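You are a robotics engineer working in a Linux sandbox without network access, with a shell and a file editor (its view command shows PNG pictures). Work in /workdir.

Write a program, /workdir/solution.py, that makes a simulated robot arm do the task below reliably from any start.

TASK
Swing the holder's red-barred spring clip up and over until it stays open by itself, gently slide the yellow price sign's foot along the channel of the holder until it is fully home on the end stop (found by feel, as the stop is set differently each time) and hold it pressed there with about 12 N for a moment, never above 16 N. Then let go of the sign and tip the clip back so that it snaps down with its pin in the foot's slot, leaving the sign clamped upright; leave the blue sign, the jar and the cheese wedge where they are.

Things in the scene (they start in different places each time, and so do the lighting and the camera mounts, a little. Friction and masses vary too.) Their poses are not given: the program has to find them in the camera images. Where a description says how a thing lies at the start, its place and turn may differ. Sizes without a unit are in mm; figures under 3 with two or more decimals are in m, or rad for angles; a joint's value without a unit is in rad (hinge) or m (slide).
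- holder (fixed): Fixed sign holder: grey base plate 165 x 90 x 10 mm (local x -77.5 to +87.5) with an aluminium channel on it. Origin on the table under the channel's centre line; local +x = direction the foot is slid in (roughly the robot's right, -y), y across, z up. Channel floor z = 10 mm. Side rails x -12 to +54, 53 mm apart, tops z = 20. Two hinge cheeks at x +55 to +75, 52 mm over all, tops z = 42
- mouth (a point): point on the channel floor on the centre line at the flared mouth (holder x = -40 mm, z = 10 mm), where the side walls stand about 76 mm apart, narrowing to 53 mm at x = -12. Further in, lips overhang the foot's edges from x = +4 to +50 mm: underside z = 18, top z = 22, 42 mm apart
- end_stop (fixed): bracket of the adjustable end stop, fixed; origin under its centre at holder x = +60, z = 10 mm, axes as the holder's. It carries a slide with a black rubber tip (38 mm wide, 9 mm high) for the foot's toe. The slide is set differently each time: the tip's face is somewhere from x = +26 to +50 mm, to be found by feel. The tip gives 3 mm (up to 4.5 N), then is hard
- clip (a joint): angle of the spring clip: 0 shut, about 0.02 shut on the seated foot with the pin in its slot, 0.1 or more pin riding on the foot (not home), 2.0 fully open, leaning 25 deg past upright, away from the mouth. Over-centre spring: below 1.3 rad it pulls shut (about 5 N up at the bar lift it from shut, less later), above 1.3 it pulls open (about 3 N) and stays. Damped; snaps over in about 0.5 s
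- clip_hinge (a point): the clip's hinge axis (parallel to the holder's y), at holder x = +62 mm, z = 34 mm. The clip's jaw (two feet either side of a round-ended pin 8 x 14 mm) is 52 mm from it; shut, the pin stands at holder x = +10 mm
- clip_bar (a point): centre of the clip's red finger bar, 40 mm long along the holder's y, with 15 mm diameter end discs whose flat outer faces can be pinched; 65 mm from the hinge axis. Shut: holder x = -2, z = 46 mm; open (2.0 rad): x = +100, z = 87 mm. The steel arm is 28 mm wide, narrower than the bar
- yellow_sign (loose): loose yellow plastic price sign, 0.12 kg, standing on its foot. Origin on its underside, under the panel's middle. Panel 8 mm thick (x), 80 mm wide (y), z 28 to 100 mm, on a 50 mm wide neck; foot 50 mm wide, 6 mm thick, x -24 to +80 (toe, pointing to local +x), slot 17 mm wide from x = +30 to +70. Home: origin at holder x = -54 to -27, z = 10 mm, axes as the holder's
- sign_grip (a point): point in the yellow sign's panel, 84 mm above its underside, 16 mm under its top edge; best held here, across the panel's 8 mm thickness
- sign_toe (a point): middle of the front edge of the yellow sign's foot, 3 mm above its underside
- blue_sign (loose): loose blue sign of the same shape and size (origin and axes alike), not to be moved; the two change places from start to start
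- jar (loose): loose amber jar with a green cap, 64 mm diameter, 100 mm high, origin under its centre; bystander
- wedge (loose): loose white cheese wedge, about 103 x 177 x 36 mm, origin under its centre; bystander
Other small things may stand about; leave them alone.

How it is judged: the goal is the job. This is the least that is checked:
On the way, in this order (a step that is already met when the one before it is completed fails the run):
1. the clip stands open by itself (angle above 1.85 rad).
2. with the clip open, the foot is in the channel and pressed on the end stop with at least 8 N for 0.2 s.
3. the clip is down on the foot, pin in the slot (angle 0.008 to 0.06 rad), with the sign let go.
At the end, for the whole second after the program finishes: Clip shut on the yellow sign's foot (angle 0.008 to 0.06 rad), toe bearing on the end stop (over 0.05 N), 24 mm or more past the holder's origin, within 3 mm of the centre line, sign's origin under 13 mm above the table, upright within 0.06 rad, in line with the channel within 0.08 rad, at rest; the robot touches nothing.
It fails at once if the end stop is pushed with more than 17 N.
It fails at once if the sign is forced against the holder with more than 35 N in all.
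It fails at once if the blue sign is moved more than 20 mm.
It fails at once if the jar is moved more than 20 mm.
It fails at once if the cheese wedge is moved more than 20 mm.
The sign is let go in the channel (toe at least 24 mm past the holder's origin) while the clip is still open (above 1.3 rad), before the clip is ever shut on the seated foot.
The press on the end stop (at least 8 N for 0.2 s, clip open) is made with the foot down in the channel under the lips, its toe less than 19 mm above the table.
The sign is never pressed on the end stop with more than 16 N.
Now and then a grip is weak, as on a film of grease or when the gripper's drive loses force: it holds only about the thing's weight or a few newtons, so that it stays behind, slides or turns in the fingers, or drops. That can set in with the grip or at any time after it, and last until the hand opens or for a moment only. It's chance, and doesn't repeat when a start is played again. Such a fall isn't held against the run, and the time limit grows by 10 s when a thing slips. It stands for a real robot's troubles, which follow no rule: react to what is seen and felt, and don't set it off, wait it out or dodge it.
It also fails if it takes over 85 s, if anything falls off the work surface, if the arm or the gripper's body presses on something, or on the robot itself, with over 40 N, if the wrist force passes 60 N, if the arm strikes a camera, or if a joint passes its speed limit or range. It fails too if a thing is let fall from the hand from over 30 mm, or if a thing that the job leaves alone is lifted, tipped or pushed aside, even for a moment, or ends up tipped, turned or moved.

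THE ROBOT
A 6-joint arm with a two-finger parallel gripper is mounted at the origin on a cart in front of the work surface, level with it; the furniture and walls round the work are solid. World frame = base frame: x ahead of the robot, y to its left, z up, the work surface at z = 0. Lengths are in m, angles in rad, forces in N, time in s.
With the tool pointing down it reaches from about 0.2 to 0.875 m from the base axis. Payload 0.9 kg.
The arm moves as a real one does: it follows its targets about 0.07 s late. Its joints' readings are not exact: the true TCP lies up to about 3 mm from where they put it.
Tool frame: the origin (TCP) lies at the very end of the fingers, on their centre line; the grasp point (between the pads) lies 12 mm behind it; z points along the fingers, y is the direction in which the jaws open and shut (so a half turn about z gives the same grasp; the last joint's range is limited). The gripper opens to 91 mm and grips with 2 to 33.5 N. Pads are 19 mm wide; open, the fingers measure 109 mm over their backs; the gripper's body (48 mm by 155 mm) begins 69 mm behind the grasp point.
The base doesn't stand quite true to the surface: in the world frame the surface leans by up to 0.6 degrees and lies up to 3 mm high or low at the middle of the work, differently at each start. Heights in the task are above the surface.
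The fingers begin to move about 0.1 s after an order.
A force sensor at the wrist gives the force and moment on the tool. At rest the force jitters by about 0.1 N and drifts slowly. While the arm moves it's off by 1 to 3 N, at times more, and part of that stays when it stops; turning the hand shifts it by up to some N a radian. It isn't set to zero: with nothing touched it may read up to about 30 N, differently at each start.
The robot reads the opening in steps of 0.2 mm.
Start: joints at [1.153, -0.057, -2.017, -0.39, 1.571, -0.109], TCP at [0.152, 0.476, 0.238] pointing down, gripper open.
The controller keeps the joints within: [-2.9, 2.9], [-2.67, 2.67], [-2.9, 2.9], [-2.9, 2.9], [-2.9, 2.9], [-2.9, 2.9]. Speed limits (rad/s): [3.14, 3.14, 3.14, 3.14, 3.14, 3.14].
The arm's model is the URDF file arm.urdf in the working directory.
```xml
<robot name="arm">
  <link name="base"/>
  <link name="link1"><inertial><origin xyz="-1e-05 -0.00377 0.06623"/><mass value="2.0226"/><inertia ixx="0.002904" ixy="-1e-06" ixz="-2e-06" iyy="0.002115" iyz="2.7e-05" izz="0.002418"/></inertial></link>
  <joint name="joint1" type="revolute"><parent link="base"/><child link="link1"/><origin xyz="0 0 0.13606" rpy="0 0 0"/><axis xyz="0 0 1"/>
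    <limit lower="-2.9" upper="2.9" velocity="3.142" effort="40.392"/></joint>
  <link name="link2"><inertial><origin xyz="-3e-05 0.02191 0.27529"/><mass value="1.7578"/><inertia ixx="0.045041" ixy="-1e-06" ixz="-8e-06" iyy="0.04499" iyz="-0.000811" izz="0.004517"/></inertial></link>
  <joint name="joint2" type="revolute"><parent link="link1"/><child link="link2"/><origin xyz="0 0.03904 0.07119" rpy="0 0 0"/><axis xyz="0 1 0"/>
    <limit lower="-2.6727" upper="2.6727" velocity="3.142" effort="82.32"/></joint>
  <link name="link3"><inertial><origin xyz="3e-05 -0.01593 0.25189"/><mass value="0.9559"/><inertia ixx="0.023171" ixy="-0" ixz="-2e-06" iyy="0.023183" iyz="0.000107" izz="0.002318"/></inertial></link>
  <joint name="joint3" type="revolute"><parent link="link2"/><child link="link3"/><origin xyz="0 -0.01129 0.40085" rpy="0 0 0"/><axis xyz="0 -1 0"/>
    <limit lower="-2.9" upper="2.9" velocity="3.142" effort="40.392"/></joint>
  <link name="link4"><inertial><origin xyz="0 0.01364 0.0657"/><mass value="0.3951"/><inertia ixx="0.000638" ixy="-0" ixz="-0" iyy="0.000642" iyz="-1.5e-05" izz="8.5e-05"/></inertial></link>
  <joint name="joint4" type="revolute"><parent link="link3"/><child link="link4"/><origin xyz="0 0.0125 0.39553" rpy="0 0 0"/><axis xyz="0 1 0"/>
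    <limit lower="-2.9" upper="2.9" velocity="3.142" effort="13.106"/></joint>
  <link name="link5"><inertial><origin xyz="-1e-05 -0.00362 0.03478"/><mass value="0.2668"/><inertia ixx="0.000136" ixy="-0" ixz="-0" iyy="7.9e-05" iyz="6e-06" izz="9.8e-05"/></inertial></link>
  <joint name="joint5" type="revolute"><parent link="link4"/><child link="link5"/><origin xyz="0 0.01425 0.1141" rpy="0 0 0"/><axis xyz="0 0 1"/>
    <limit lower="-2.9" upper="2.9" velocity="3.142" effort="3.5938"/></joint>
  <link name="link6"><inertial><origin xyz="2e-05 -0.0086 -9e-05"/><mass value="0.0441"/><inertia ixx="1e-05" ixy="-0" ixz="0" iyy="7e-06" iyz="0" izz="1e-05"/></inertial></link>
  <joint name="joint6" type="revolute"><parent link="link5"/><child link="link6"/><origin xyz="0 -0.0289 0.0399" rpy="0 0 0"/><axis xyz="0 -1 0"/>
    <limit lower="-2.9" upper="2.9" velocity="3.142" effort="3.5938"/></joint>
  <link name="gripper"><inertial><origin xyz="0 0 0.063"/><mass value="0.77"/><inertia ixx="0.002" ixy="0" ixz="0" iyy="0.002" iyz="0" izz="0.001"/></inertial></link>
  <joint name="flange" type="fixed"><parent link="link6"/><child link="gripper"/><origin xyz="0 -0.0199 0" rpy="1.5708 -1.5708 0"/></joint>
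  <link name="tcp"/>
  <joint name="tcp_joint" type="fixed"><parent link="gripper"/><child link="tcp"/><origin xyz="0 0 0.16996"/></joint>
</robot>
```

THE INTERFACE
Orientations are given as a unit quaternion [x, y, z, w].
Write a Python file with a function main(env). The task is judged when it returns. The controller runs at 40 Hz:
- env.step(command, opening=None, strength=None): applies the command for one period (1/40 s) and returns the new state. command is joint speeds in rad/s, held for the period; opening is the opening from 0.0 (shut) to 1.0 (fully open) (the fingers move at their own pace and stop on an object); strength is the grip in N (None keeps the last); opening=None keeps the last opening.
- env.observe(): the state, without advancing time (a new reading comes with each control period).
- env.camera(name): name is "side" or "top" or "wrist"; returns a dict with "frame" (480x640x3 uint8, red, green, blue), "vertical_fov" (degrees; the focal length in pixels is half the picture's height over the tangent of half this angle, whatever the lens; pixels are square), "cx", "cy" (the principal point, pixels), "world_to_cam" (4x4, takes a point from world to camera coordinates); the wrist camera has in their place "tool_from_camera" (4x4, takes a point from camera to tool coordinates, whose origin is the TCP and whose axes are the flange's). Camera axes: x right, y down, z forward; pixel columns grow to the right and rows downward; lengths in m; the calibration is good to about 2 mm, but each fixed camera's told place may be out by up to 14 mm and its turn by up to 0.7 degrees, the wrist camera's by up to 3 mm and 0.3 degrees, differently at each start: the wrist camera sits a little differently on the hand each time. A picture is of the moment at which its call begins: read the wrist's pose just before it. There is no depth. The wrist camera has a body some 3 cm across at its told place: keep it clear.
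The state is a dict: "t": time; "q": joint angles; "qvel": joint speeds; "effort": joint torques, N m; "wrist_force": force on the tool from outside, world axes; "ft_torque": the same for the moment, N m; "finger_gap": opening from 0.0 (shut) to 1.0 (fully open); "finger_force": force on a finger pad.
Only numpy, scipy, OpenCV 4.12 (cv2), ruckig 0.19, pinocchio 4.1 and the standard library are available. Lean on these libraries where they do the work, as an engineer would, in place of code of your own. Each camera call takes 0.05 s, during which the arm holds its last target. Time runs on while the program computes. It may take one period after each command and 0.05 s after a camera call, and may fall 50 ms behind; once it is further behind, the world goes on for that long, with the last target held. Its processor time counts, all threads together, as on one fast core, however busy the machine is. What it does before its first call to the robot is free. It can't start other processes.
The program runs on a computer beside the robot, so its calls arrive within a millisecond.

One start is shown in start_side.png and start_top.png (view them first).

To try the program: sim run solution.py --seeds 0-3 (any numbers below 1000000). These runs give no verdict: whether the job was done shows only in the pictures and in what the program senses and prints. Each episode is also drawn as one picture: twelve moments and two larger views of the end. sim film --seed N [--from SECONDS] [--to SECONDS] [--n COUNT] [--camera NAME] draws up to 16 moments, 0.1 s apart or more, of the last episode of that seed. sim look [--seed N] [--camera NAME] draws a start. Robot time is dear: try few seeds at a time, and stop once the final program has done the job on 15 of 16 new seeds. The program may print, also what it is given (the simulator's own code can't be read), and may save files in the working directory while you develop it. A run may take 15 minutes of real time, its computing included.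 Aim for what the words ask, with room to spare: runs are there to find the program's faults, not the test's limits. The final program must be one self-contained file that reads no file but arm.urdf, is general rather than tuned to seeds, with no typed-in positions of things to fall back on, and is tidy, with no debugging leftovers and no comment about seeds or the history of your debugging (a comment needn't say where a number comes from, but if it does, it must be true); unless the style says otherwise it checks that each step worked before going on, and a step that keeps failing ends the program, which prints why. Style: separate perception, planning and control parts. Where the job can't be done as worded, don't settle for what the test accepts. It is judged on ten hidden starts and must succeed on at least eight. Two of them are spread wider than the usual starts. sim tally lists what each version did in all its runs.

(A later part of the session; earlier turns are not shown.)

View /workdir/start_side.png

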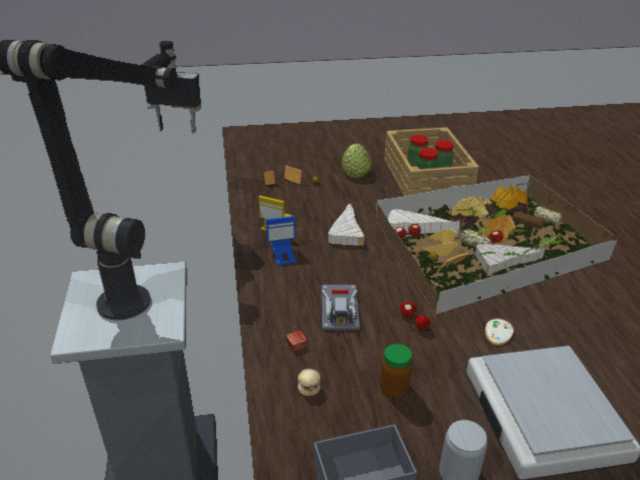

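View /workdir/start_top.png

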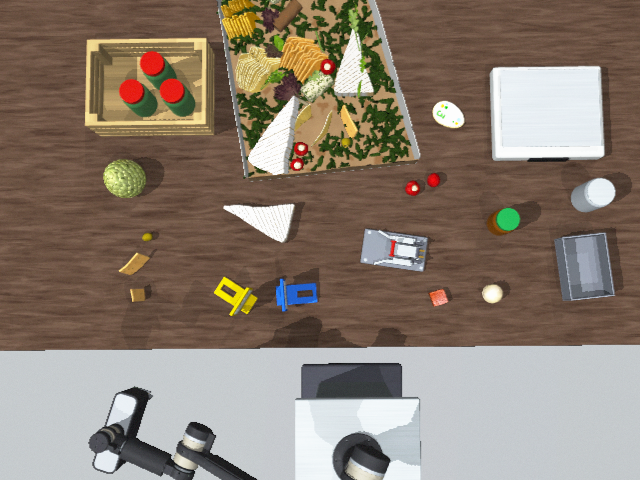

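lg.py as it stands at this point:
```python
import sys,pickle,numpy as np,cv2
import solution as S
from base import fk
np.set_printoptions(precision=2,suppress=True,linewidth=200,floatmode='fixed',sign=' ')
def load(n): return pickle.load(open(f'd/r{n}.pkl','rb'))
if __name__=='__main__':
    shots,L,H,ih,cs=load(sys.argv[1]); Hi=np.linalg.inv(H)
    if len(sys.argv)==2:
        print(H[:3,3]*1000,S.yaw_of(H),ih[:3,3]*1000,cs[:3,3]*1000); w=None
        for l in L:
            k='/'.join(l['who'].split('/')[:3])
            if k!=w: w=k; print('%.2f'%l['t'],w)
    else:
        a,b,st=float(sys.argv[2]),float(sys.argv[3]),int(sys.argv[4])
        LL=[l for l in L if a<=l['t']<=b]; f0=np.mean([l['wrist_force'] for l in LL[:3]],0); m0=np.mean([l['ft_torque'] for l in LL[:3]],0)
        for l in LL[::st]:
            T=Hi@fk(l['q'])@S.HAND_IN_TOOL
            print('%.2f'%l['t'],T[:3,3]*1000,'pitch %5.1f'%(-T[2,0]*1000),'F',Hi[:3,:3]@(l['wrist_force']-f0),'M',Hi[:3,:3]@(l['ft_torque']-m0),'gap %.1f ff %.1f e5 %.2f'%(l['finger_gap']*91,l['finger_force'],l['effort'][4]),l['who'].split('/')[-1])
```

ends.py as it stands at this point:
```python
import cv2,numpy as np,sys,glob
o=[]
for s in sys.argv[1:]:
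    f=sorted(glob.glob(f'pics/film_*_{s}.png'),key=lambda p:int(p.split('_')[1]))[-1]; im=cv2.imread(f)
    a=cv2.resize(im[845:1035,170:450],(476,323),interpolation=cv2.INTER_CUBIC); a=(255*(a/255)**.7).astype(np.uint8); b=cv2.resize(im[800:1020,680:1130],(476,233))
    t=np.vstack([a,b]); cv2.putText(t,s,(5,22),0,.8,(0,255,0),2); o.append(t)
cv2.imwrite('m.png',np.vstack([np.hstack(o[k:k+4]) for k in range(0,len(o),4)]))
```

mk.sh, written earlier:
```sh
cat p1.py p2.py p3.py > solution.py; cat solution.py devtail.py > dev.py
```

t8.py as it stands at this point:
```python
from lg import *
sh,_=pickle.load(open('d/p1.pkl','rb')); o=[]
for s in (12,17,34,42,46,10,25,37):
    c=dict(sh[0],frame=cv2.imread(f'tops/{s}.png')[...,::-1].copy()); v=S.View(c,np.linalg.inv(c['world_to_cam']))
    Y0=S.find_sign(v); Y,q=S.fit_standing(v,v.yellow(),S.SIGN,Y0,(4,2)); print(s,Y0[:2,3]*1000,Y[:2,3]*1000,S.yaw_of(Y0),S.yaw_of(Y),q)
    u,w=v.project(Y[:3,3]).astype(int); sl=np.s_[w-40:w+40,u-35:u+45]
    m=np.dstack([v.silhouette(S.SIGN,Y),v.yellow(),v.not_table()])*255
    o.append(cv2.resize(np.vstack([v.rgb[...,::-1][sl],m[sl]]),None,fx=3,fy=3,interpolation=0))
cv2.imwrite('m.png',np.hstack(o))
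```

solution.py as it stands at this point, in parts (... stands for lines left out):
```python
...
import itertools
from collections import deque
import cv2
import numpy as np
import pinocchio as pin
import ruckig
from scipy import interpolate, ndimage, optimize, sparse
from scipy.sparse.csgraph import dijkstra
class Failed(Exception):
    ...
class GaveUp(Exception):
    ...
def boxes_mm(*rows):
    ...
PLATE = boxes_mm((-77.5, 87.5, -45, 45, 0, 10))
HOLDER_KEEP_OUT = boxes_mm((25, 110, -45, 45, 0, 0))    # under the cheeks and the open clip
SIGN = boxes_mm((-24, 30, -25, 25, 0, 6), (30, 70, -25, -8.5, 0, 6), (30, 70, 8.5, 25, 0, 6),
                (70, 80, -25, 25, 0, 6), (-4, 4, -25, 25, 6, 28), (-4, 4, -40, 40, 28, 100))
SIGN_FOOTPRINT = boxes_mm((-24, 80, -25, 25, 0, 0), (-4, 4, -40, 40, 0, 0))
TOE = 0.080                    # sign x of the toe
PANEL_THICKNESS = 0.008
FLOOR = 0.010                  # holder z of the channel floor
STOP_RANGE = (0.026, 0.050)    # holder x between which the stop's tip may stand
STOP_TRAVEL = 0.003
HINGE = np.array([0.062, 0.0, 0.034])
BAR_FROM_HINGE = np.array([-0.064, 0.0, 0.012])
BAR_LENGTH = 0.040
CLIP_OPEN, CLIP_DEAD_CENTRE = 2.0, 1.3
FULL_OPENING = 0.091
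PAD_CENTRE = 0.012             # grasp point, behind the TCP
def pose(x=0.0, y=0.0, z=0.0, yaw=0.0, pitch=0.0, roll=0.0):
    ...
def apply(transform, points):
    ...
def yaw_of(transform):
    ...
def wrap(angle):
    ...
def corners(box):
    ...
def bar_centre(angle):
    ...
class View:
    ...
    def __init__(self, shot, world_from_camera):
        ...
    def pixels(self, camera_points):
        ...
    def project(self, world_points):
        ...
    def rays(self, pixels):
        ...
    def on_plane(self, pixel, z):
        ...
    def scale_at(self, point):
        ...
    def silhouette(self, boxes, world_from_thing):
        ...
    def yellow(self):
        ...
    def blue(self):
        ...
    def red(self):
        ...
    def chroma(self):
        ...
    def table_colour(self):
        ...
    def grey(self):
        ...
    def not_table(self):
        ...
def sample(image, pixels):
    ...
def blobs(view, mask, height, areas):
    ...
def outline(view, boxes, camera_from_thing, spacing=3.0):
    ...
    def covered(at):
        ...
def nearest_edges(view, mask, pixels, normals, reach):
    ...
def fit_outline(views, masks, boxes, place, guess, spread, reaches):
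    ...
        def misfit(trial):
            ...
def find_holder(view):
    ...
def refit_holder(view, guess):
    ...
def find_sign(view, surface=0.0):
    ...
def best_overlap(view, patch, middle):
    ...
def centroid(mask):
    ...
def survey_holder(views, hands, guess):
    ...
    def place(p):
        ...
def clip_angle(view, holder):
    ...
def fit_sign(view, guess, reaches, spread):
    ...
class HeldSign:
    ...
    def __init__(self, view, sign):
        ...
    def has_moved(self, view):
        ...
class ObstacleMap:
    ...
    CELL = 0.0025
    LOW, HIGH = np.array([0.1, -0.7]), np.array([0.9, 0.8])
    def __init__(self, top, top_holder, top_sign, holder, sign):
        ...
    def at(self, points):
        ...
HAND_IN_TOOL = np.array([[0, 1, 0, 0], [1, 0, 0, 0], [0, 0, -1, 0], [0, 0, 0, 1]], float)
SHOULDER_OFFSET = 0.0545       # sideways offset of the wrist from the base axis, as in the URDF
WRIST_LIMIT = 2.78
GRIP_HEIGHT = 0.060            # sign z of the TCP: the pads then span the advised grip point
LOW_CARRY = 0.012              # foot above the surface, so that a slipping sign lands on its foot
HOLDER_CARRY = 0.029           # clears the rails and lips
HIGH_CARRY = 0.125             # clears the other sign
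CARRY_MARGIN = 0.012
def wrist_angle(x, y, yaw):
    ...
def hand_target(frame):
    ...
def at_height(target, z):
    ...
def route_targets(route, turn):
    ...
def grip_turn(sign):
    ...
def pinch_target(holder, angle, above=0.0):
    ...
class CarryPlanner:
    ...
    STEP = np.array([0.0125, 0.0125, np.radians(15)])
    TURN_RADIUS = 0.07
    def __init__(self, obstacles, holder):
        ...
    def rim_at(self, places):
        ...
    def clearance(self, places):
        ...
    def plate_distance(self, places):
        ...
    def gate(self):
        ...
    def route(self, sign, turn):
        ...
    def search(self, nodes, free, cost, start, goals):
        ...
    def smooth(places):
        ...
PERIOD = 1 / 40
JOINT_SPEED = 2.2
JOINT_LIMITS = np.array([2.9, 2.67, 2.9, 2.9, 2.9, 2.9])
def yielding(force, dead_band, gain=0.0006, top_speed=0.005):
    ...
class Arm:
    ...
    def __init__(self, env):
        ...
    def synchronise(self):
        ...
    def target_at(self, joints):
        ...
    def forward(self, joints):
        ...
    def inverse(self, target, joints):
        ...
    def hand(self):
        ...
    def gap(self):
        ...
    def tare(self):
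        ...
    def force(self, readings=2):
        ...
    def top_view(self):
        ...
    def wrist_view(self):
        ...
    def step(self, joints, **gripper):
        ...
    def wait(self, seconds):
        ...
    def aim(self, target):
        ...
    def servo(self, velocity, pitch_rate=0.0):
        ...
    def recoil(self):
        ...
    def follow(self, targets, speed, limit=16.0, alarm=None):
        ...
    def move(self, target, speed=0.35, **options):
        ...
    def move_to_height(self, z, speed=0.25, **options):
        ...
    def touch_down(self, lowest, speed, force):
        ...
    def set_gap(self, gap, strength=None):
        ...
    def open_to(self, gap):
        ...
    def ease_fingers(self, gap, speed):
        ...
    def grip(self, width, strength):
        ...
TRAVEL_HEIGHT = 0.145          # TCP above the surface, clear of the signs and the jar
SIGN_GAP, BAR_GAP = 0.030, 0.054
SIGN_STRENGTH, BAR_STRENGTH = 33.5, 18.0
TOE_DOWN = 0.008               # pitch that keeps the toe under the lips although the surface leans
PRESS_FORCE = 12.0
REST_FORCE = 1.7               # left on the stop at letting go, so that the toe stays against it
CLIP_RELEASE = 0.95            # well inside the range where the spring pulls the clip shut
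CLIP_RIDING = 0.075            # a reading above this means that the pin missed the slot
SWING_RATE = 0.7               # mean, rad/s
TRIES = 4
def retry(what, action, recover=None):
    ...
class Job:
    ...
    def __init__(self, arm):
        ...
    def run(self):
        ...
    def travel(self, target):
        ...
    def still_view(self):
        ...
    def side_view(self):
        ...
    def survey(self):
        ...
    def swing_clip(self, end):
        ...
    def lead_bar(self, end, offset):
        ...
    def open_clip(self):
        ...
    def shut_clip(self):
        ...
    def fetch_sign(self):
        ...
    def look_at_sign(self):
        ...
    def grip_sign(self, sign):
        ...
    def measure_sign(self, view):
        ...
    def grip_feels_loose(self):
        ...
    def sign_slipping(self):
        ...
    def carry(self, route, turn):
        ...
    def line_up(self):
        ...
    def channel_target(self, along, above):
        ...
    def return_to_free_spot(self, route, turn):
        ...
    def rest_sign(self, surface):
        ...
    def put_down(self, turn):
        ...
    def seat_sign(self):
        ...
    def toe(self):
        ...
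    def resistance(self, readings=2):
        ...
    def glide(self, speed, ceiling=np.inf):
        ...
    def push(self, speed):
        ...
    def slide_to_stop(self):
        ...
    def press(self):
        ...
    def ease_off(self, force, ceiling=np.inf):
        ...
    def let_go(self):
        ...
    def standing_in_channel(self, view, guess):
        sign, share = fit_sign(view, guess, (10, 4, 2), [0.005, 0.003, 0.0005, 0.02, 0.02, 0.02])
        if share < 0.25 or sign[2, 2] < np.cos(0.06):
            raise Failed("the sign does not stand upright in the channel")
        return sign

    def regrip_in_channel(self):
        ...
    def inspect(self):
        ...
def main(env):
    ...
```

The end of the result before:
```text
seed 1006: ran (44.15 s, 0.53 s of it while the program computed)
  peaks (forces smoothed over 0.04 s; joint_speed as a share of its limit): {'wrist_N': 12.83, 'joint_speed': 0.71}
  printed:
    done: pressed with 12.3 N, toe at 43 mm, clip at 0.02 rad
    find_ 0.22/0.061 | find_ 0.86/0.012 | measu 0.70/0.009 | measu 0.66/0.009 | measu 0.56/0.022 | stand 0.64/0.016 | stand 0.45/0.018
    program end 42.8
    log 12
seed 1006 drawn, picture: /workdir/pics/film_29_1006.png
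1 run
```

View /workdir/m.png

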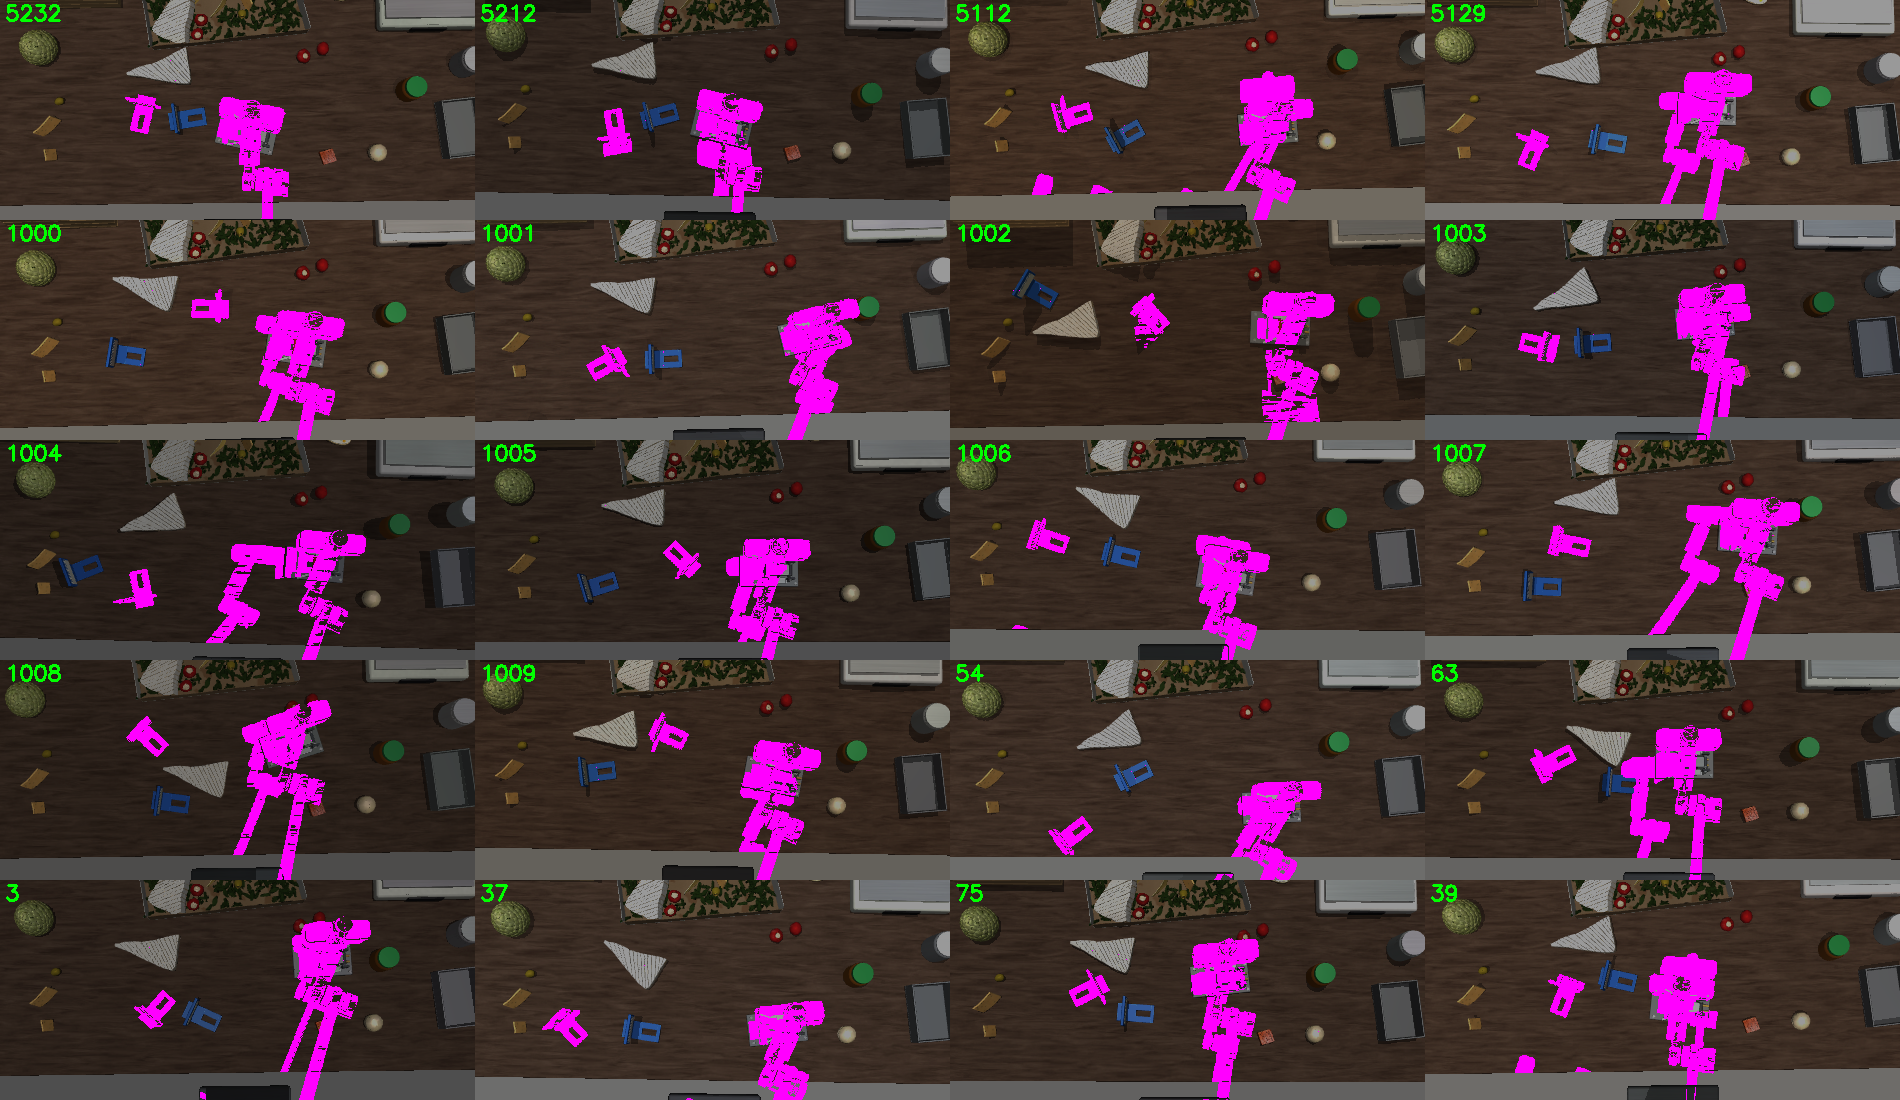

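```bash
cd /workdir; cat > t10.py <<'E'
from lg import *
np.set_printoptions(precision=3); rng=np.random.default_rng(0)
for n in range(3,13):
    shots,L,H,ih,cs=load(n)
    def view(c): return S.View(c,fk(c['q'])@S.HAND_IN_TOOL@cs@S.HAND_IN_TOOL@c['tool_from_camera'])
    G=[s for s in shots if 'let_go' in s['who']][-2:]; x=(np.linalg.inv(H)@fk(G[0]['q']))[0,3]-.0005
    out=[]
    for c in G+[shots[-1]]:
        v=view(c)
        for mode in (0,1):
            R=[]
            for k in range(12):
                if mode==0: T,sh=S.fit_sign(v,H@S.pose(x,0,.01)@S.pose(*rng.normal(size=6)*[.001,.001,.002,.01,.01,.015]),(10,4,2),[.005,.003,.0005,.02,.02,.02])
                else: T,sh=S.fit_sign(v,H@S.pose(x,0,.01)@S.pose(*rng.normal(size=6)*[.0012,.001,.001,.005,0,0]),(6,3,2),[.003,.002,0,.01,.01,0])
                R.append([sh,np.arccos(T[2,2]),((np.linalg.inv(H)@T)[0,3]-x)*1000])
            R=np.array(R); out.append('%s sh%.2f t%.3f x%+.1f..%+.1f'%('ON'[mode],R[:,0].min(),R[:,1].max(),R[:,2].min(),R[:,2].max()))
    print(n,' | '.join(out))
E
python3 t10.py
```

```text
3 O sh0.53 t0.011 x+0.1..+0.2 | N sh0.38 t0.008 x+0.4..+1.5 | O sh0.53 t0.020 x-1.0..-0.9 | N sh0.41 t0.008 x-0.8..+0.4 | O sh0.41 t0.061 x-1.8..-1.1 | N sh0.44 t0.010 x-1.5..-1.2
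4 O sh0.60 t0.019 x+0.1..+0.1 | N sh0.57 t0.006 x+1.0..+1.8 | O sh0.67 t0.021 x-0.7..-0.7 | N sh0.62 t0.012 x-0.8..+0.0 | O sh0.51 t0.021 x-0.7..-0.3 | N sh0.52 t0.018 x-0.3..-0.2
5 O sh0.58 t0.026 x-0.2..-0.2 | N sh0.38 t0.012 x+0.0..+1.3 | O sh0.66 t0.020 x-0.9..-0.6 | N sh0.57 t0.009 x-1.3..-0.3 | O sh0.48 t0.027 x-1.9..-1.3 | N sh0.48 t0.006 x-1.6..-1.3
6 O sh0.51 t0.038 x-0.1..-0.0 | N sh0.46 t0.004 x+0.9..+1.6 | O sh0.58 t0.032 x-0.5..-0.3 | N sh0.52 t0.006 x-0.3..+0.6 | O sh0.43 t0.027 x-2.5..-1.1 | N sh0.45 t0.014 x-2.0..-1.5
7 O sh0.65 t0.017 x-0.1..-0.1 | N sh0.57 t0.008 x+0.1..+0.9 | O sh0.68 t0.008 x-0.6..-0.6 | N sh0.58 t0.005 x-0.6..+0.1 | O sh0.55 t0.021 x-0.8..-0.2 | N sh0.54 t0.003 x-0.6..-0.4
8 O sh0.64 t0.025 x+0.3..+0.3 | N sh0.61 t0.005 x+0.3..+1.0 | O sh0.65 t0.023 x-0.2..-0.2 | N sh0.64 t0.003 x-0.3..+0.2 | O sh0.44 t0.026 x-0.8..-0.4 | N sh0.47 t0.011 x-1.0..-0.5
9 O sh0.58 t0.027 x-0.6..-0.5 | N sh0.40 t0.017 x-0.3..+1.6 | O sh0.71 t0.027 x-2.2..-2.2 | N sh0.63 t0.004 x-2.0..-1.3 | O sh0.49 t0.007 x-2.7..-2.4 | N sh0.47 t0.006 x-2.5..-2.4
10 O sh0.65 t0.022 x+0.5..+0.6 | N sh0.46 t0.035 x+0.5..+1.6 | O sh0.67 t0.021 x-1.3..-1.2 | N sh0.58 t0.004 x-1.1..-0.4 | O sh0.52 t0.004 x-2.2..-1.5 | N sh0.52 t0.004 x-2.0..-1.3
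11 O sh0.57 t0.025 x+0.4..+0.4 | N sh0.46 t0.012 x+0.6..+1.2 | O sh0.59 t0.025 x-1.1..-1.1 | N sh0.59 t0.009 x-0.9..-0.0 | O sh0.48 t0.044 x-1.5..-0.9 | N sh0.50 t0.001 x-1.4..-1.1
12 O sh0.55 t0.022 x+0.2..+0.3 | N sh0.53 t0.009 x+0.3..+0.9 | O sh0.59 t0.017 x-0.7..-0.3 | N sh0.51 t0.020 x-0.9..-0.3 | O sh0.43 t0.123 x-1.3..-0.7 | N sh0.44 t0.012 x-1.2..-1.0
```

```bash
cd /workdir; python3 - <<'E'
def sub(s,a,b):
    assert s.count(a)==1,(a,s.count(a)); return s.replace(a,b)
s=open('p3.py').read()
s=sub(s,'''        sign, share = fit_sign(view, guess, (10, 4, 2), [0.005, 0.003, 0.0005, 0.02, 0.02, 0.02])
''','''        """The sign's pose near the guess. The lips hide the foot's edges but also keep it from
        rolling, so roll is left out of the fit."""
        upright = pose(*guess[:3, 3], yaw_of(guess))
        sign, share = fit_sign(view, upright, (6, 3, 2), [0.003, 0.002, 0.0005, 0.01, 0.01, 0.0])
''')
open('p3.py','w').write(s)
E
sh mk.sh; cat > t10.py <<'E'
from lg import *
rng=np.random.default_rng(0); fs=S.fit_sign; rec=[]
def spy(*a):
    r=fs(*a); rec.append((r[1],np.arccos(r[0][2,2]))); return r
S.fit_sign=spy
for n in range(3,13):
    shots,L,H,ih,cs=load(n)
    def view(c): return S.View(c,fk(c['q'])@S.HAND_IN_TOOL@cs@S.HAND_IN_TOOL@c['tool_from_camera'])
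    G=[s for s in shots if 'let_go' in s['who']][-2:]; before=fk(G[0]['q'])@S.HAND_IN_TOOL@ih; rec.clear(); X=[]
    for k in range(25):
        a=S.Job.standing_in_channel(None,view(G[1]),before@S.pose(*rng.normal(size=6)*[.001,.0008,.001,.007,.01,.015]))
        b=S.Job.standing_in_channel(None,view(shots[-1]),a@S.pose(*rng.normal(size=6)*[.0007,.0007,.001,.005,.01,.015]))
        X.append([(np.linalg.inv(before)@a)[0,3]*1e3,(np.linalg.inv(a)@b)[0,3]*1e3])
    r=np.array(rec); print(n,'share',r[::2,0].min().round(2),r[1::2,0].min().round(2),'tilt',r[::2,1].max().round(3),r[1::2,1].max().round(3),np.min(X,0),np.max(X,0))
E
python3 t10.py; sed -n '/    def push(self/,$p' solution.py
```

```text
3 share 0.41 0.41 tilt 0.026 0.011 [-1.23 -0.41] [-1.14 -0.12]
4 share 0.65 0.51 tilt 0.006 0.02 [-0.74  0.09] [-0.71  0.42]
5 share 0.62 0.5 tilt 0.002 0.006 [-0.32 -1.44] [-0.04 -0.88]
6 share 0.56 0.44 tilt 0.008 0.014 [-0.59 -1.28] [-0.49 -0.70]
7 share 0.69 0.54 tilt 0.001 0.004 [-0.67  0.06] [-0.61  0.28]
8 share 0.64 0.47 tilt 0.002 0.01 [-0.62 -0.99] [-0.53 -0.36]
9 share 0.71 0.47 tilt 0.006 0.008 [-1.69 -0.39] [-1.61 -0.25]
10 share 0.64 0.51 tilt 0.003 0.005 [-1.84 -0.47] [-1.74 -0.10]
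11 share 0.6 0.51 tilt 0.001 0.001 [-1.61 -0.12] [-1.54  0.16]
12 share 0.58 0.44 tilt 0.007 0.012 [-1.14 -0.86] [-0.59 -0.28]
    def push(self, speed):
        self.glide(speed)
        if self.grip_feels_loose():
            raise Failed("the grip is giving way")

    def slide_to_stop(self):
        """Slide up to the stop's range, zero the force there, and feel on slowly for the stop."""
        if self.toe() < STOP_RANGE[0] - 0.007:
            while self.toe() < STOP_RANGE[0] - 0.007:
                self.push(0.02)
                if self.resistance() > 5.0:
                    raise Failed("the foot catches in the channel")
            self.arm.wait(0.3)
            self.arm.zero -= self.holder[:3, 0] * self.resistance(6)
        while self.resistance() < 2.5:
            self.push(0.008)
            if self.toe() > STOP_RANGE[1] + STOP_TRAVEL + 0.005:
                raise Failed("the end stop cannot be felt")

    def press(self):
        """Bring the force on the stop to its value and keep it there for a moment."""
        start, held = self.toe(), 0.0
        for _ in range(round(8.0 / PERIOD)):
            error = PRESS_FORCE - self.resistance()
            self.push(np.clip(0.0025 * error, -0.01, 0.005))
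            held = held + PERIOD if abs(error) < 0.8 else 0.0
            if held >= 0.7:
                self.pressed = self.resistance(8)
                return
            if self.resistance() < 4.0:
                start = min(self.toe(), STOP_RANGE[1])
            if self.toe() - start > 0.009:
                break
        raise Failed("the sign gives way before the force is reached")

    def ease_off(self, force, ceiling=np.inf):
        """Back away until no more than this force is left on the stop."""
        for _ in range(round(4.0 / PERIOD)):
            excess = self.resistance(3) - force
            if excess < 0:
                return
            self.glide(-np.clip(0.002 * excess, 0.002, 0.008), ceiling)

    def let_go(self):
        """Open slowly, so that the stop's spring cannot throw the sign back, and check that it stayed."""
        arm = self.arm
        before = self.measure_sign(arm.wrist_view())
        bearing = self.resistance(4)
        arm.ease_fingers(PANEL_THICKNESS + 2 * STOP_TRAVEL + 0.001, 0.004)
        arm.open_to(SIGN_GAP)
        self.sign = self.standing_in_channel(arm.wrist_view(), before)
        shift = (np.linalg.inv(before) @ self.sign)[0, 3]
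        if bearing - self.resistance(8) < 0.5:
            raise Failed("the toe was no longer bearing on the stop")
        if abs(shift) > STOP_TRAVEL + 0.0005:
            raise Failed(f"the sign moved {1000 * shift:.1f} mm as it was let go")
        arm.move_to_height(self.holder[2, 3] + TRAVEL_HEIGHT)

    def standing_in_channel(self, view, guess):
        """The sign's pose near the guess. The lips hide the foot's edges but also keep it from
        rolling, so roll is left out of the fit."""
        upright = pose(*guess[:3, 3], yaw_of(guess))
        sign, share = fit_sign(view, upright, (6, 3, 2), [0.003, 0.002, 0.0005, 0.01, 0.01, 0.0])
        if share < 0.25 or sign[2, 2] < np.cos(0.06):
            raise Failed("the sign does not stand upright in the channel")
        return sign

    def regrip_in_channel(self):
        """Let the sign settle on the channel floor and take it afresh, clear of the stop."""
        arm = self.arm
        self.ease_off(0.7)
        arm.ease_fingers(0.014, 0.015)
        arm.open_to(SIGN_GAP)
        along = (np.linalg.inv(self.holder) @ arm.hand())[0, 3]
        self.in_hand = pose(z=-GRIP_HEIGHT)
        arm.move(self.channel_target(along - 0.003, 0.0), 0.05)
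        self.grip_sign(self.holder @ pose(along, 0, FLOOR))

    # The result

    def inspect(self):
        view = self.side_view()
        holder = refit_holder(view, self.holder)
        angle = clip_angle(view, holder) - self.shut_reading
        sign = self.standing_in_channel(view, self.sign)
        toe = apply(np.linalg.inv(holder) @ sign, [TOE, 0, 0])[0]
        if angle > CLIP_RIDING:
            raise GaveUp(f"the clip's pin rides on the foot ({angle:.2f} rad)")
        if (np.linalg.inv(self.sign) @ sign)[0, 3] < -0.004:
            raise GaveUp("the sign has left the end stop")
        print(f"done: pressed with {self.pressed:.1f} N, toe at {1000 * toe:.0f} mm, clip at {angle:.2f} rad")


def main(env):
    try:
        Job(Arm(env)).run()
    except (Failed, GaveUp) as reason:
        print(f"stopped: {reason}")
```

```bash
cd /workdir; md5sum solution.py; sim run solution.py --seeds 2000-2003 | grep -v drawn;  sim run solution.py --seeds 2004-2007 | grep -v drawn; python3 ends.py $(seq 2000 2007)
```

View /workdir/m.png

```text
d2defb1dc9e6bdae5cd10b25270bac64  solution.py
seed 2000: ran (4.58 s, 0.56 s of it while the program computed)
  peaks (forces smoothed over 0.04 s; joint_speed as a share of its limit): {'wrist_N': 1.26, 'joint_speed': 0.35}
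  printed:
    stopped: the holder is not in sight
seed 2001: ran (42.42 s, 0.72 s of it while the program computed)
  peaks (forces smoothed over 0.04 s; joint_speed as a share of its limit): {'wrist_N': 14.71, 'joint_speed': 0.71}
  printed:
    done: pressed with 11.6 N, toe at 29 mm, clip at 0.02 rad
seed 2002: ran (51.38 s, 1.08 s of it while the program computed)
  peaks (forces smoothed over 0.04 s; joint_speed as a share of its limit): {'wrist_N': 16.83, 'joint_speed': 0.71}
  printed:
    done: pressed with 12.4 N, toe at 47 mm, clip at 0.02 rad
seed 2003: ran (44.19 s, 0.97 s of it while the program computed)
  peaks (forces smoothed over 0.04 s; joint_speed as a share of its limit): {'wrist_N': 14.68, 'joint_speed': 0.7}
  printed:
    done: pressed with 12.4 N, toe at 33 mm, clip at 0.04 rad
4 run
seed 2004: ran (43.2 s, 0.8 s of it while the program computed)
  peaks (forces smoothed over 0.04 s; joint_speed as a share of its limit): {'wrist_N': 14.34, 'joint_speed': 0.71}
  printed:
    done: pressed with 11.5 N, toe at 32 mm, clip at 0.02 rad
seed 2005: ran (41.25 s, 1.1 s of it while the program computed)
  peaks (forces smoothed over 0.04 s; joint_speed as a share of its limit): {'wrist_N': 12.48, 'joint_speed': 0.71}
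  printed:
    done: pressed with 11.5 N, toe at 28 mm, clip at 0.02 rad
seed 2006: ran (51.91 s, 0.91 s of it while the program computed)
  peaks (forces smoothed over 0.04 s; joint_speed as a share of its limit): {'wrist_N': 14.91, 'joint_speed': 0.71}
  printed:
    fetching the sign, try 1: the grip on the sign does not hold
    done: pressed with 11.7 N, toe at 49 mm, clip at 0.02 rad
seed 2007: ran (42.25 s, 0.57 s of it while the program computed)
  peaks (forces smoothed over 0.04 s; joint_speed as a share of its limit): {'wrist_N': 13.08, 'joint_speed': 0.71}
  printed:
    done: pressed with 11.5 N, toe at 43 mm, clip at 0.05 rad
4 run
```

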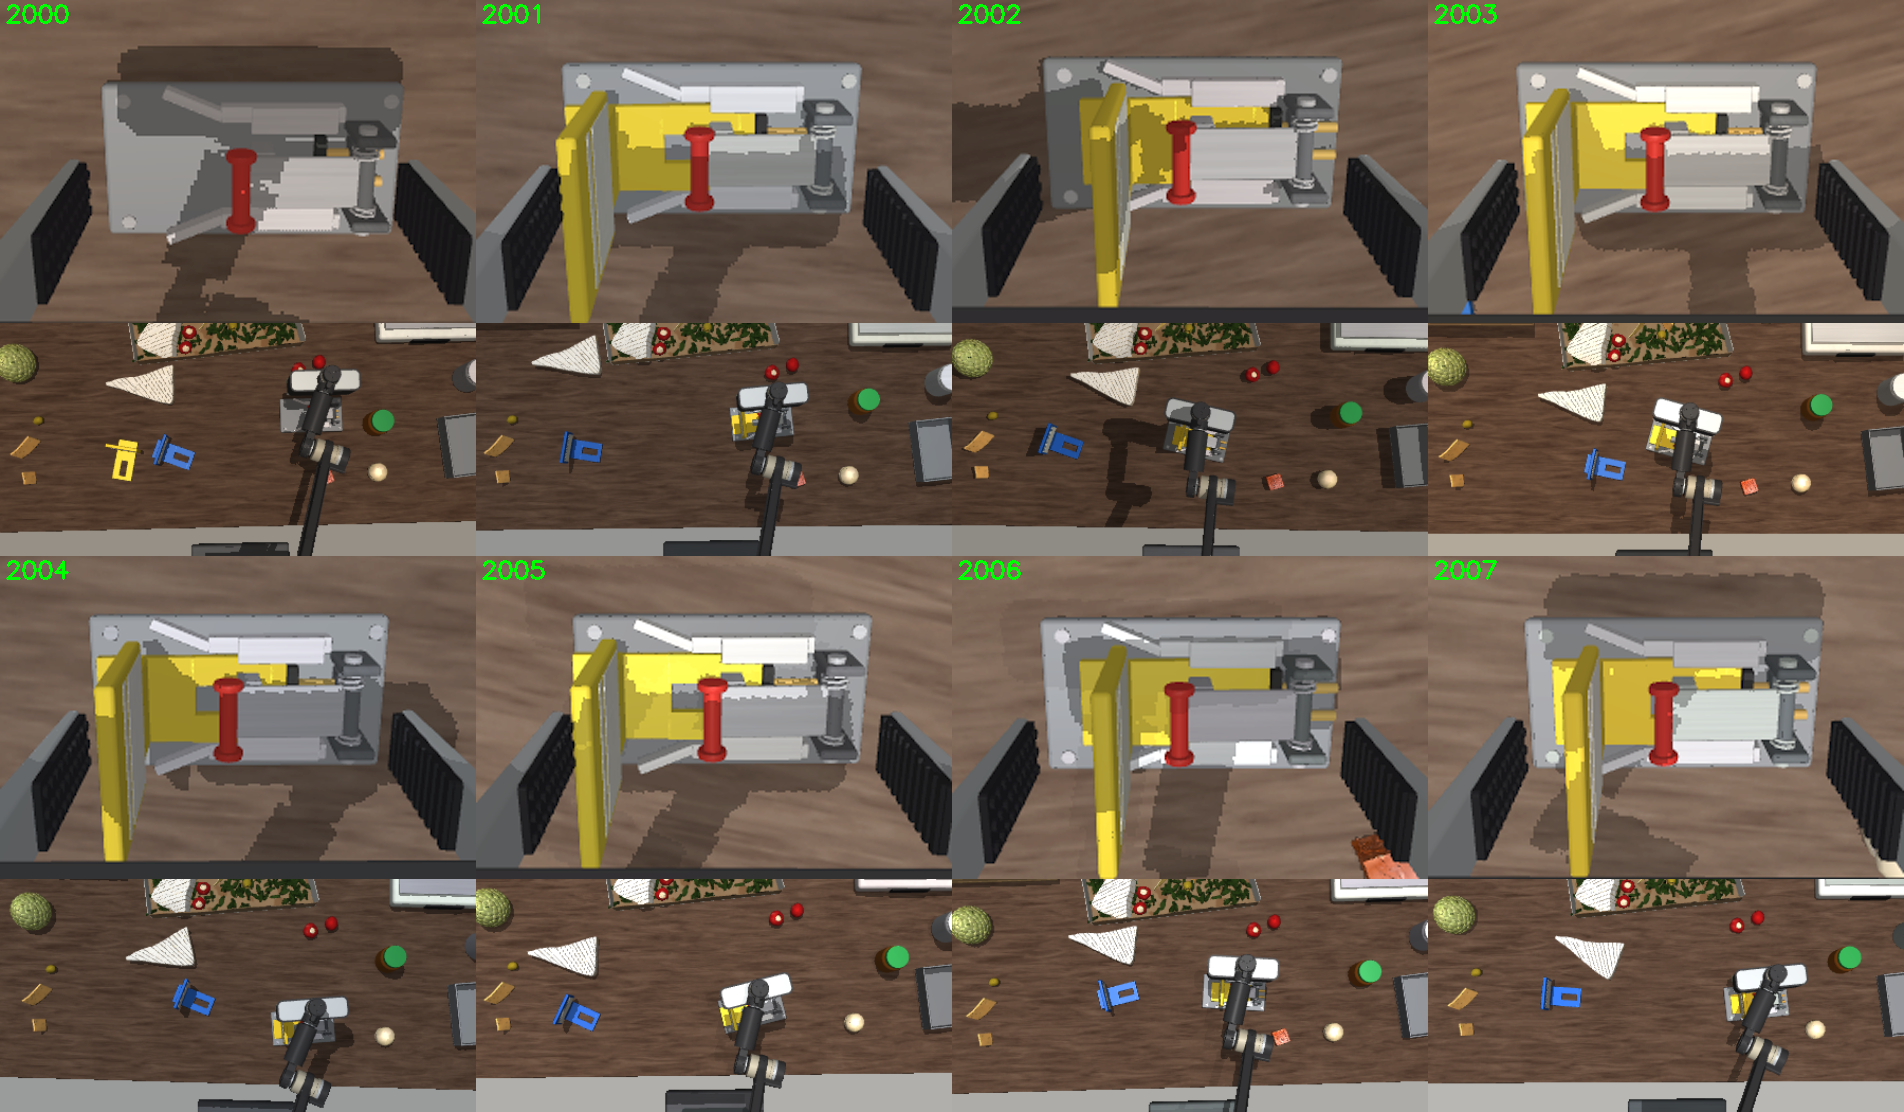

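```bash
cd /workdir; sim run dev.py --seeds 2000 | grep -v drawn; cat > t11.py <<'E'
from lg import *
np.set_printoptions(precision=3); o=[]
for n in range(2,14):
    shots,L,H,ih,cs=load(n)
    def view(c): return S.View(c,fk(c['q'])@c['tool_from_camera'])
    v=view(shots[1]); w=v.chroma()[0]
    try: T=S.find_holder(v)
    except S.Failed as e: print(e); T=H
    P=S.apply(T,[[x,y,.01] for x in np.arange(-.07,.08,.005) for y in np.arange(-.035,.036,.005)]); pw=S.sample(w,v.project(P)[None])[0]
    print(n,np.array(v.table_colour()),'plate',np.percentile(pw,[10,50,80]),[round(p.sum()/v.scale_at(q)**2*1e4,1) for q,p in S.blobs(v,v.red(),.046,(2e-5,1))])
cv2.imwrite('m.png',np.hstack([v.rgb[...,::-1],np.dstack([v.grey(),v.grey(),v.red()])*255]))
E
python3 t11.py
```

View /workdir/m.png

```text
seed 2000: ran (4.28 s, 0.26 s of it while the program computed)
  peaks (forces smoothed over 0.04 s; joint_speed as a share of its limit): {'wrist_N': 1.26, 'joint_speed': 0.35}
  printed:
    stopped: the holder is not in sight
    
    program end 2.9833
    log 13
1 run
2 [  0.215  -0.027 164.000] plate [-0.023 -0.012  0.001] [np.float64(12.3), np.float64(12.0), np.float64(4.0)]
3 [  0.218  -0.027 161.000] plate [-0.015 -0.006  0.000] [np.float64(3.7)]
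4 [  0.208  -0.025 154.000] plate [-0.030 -0.019 -0.008] [np.float64(3.9)]
5 [  0.207  -0.021 146.000] plate [-0.011 -0.002  0.002] [np.float64(9.2), np.float64(9.3), np.float64(3.8)]
6 [  0.208  -0.025 184.000] plate [-0.028 -0.021 -0.002] [np.float64(3.8)]
7 [  0.209  -0.027 150.000] plate [-0.023 -0.007 -0.002] [np.float64(19.4), np.float64(13.2), np.float64(3.8)]
8 [  0.216  -0.025 178.000] plate [-0.008 -0.002  0.000] [np.float64(1.4), np.float64(14.1), np.float64(9.9), np.float64(3.7)]
9 [  0.212  -0.024 151.000] plate [ 0.000  0.005  0.009] [np.float64(12.5), np.float64(13.9), np.float64(3.9)]
10 [  0.213  -0.024 151.000] plate [ 0.000  0.004  0.009] [np.float64(12.5), np.float64(13.8), np.float64(3.8)]
11 [  0.200  -0.022 155.000] plate [-0.017 -0.012  0.000] [np.float64(3.6)]
12 [  0.212  -0.025 165.000] plate [-0.016 -0.006  0.000] [np.float64(3.4)]
the holder is not in sight
13 [  0.227  -0.025 169.000] plate [ 0.002  0.015  0.033] [np.float64(10.5), np.float64(8.5), np.float64(0.4), np.float64(0.3)]
```

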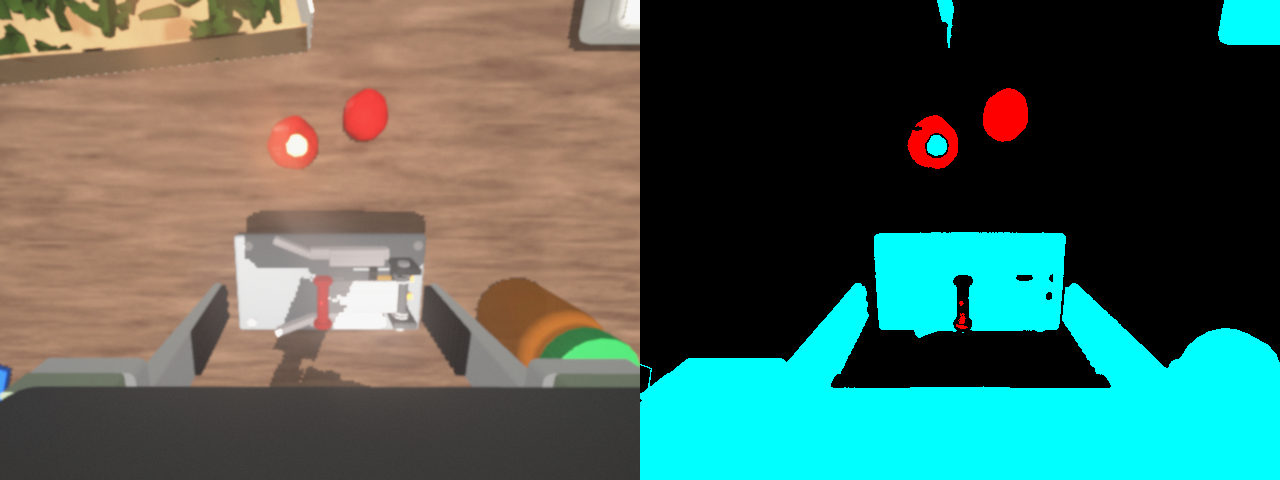

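```bash
cd /workdir; mkdir -p wr; for s in $(seq 1990 2069); do p=$(sim look --seed $s --camera wrist | sed 's/picture: //'); mv $p wr/$s.png; done; python3 -c "
import cv2,numpy as np
I=[cv2.putText(cv2.resize(cv2.imread(f'wr/{i}.png'),(192,144),interpolation=cv2.INTER_AREA),str(i),(2,14),0,.45,(0,0,255)) for i in range(1990,2070)]
cv2.imwrite('m.png',np.vstack([np.hstack(I[k:k+10]) for k in range(0,80,10)]))
from lg import *
shots=load(13)[0]; f=shots[1]['frame']; print(f[300,323],f[282,323],f[315,323],f[222,300],f[222,400],f[145,278],f[115,365])
sh,_=pickle.load(open('d/p1.pkl','rb')); R=[]
for s in range(240):
    c=dict(sh[0],frame=cv2.imread(f'tops/{s}.png')[...,::-1].copy()); v=S.View(c,np.linalg.inv(c['world_to_cam'])); T=S.find_holder(v); w=v.chroma()[0]
    g=lambda P:S.sample(w,v.project(S.apply(T,P))[None])[0]
    R.append([v.table_colour()[0],np.percentile(g([[x,y,.01] for x in np.arange(-.07,-.04,.003) for y in np.arange(-.035,.036,.005)]),90),np.percentile(g([[x,y,0] for x in np.arange(-.07,.08,.005) for y in (-.055,.055)]),10)])
R=np.array(R); np.set_printoptions(precision=3); print(np.percentile(R[:,1]/R[:,0],[0,50,95,100]),np.percentile(R[:,2]/R[:,0],[0,5,50,100]))
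"
```

View /workdir/m.png

```text
[ 217  110  108] [ 212  113  109] [ 216  103  102] [ 139  115  101] [ 106   86   73] [ 246  121   97] [ 247   73   68]
[-0.345 -0.032  0.076  0.148] [ 0.692  0.822  0.929  0.981]
```

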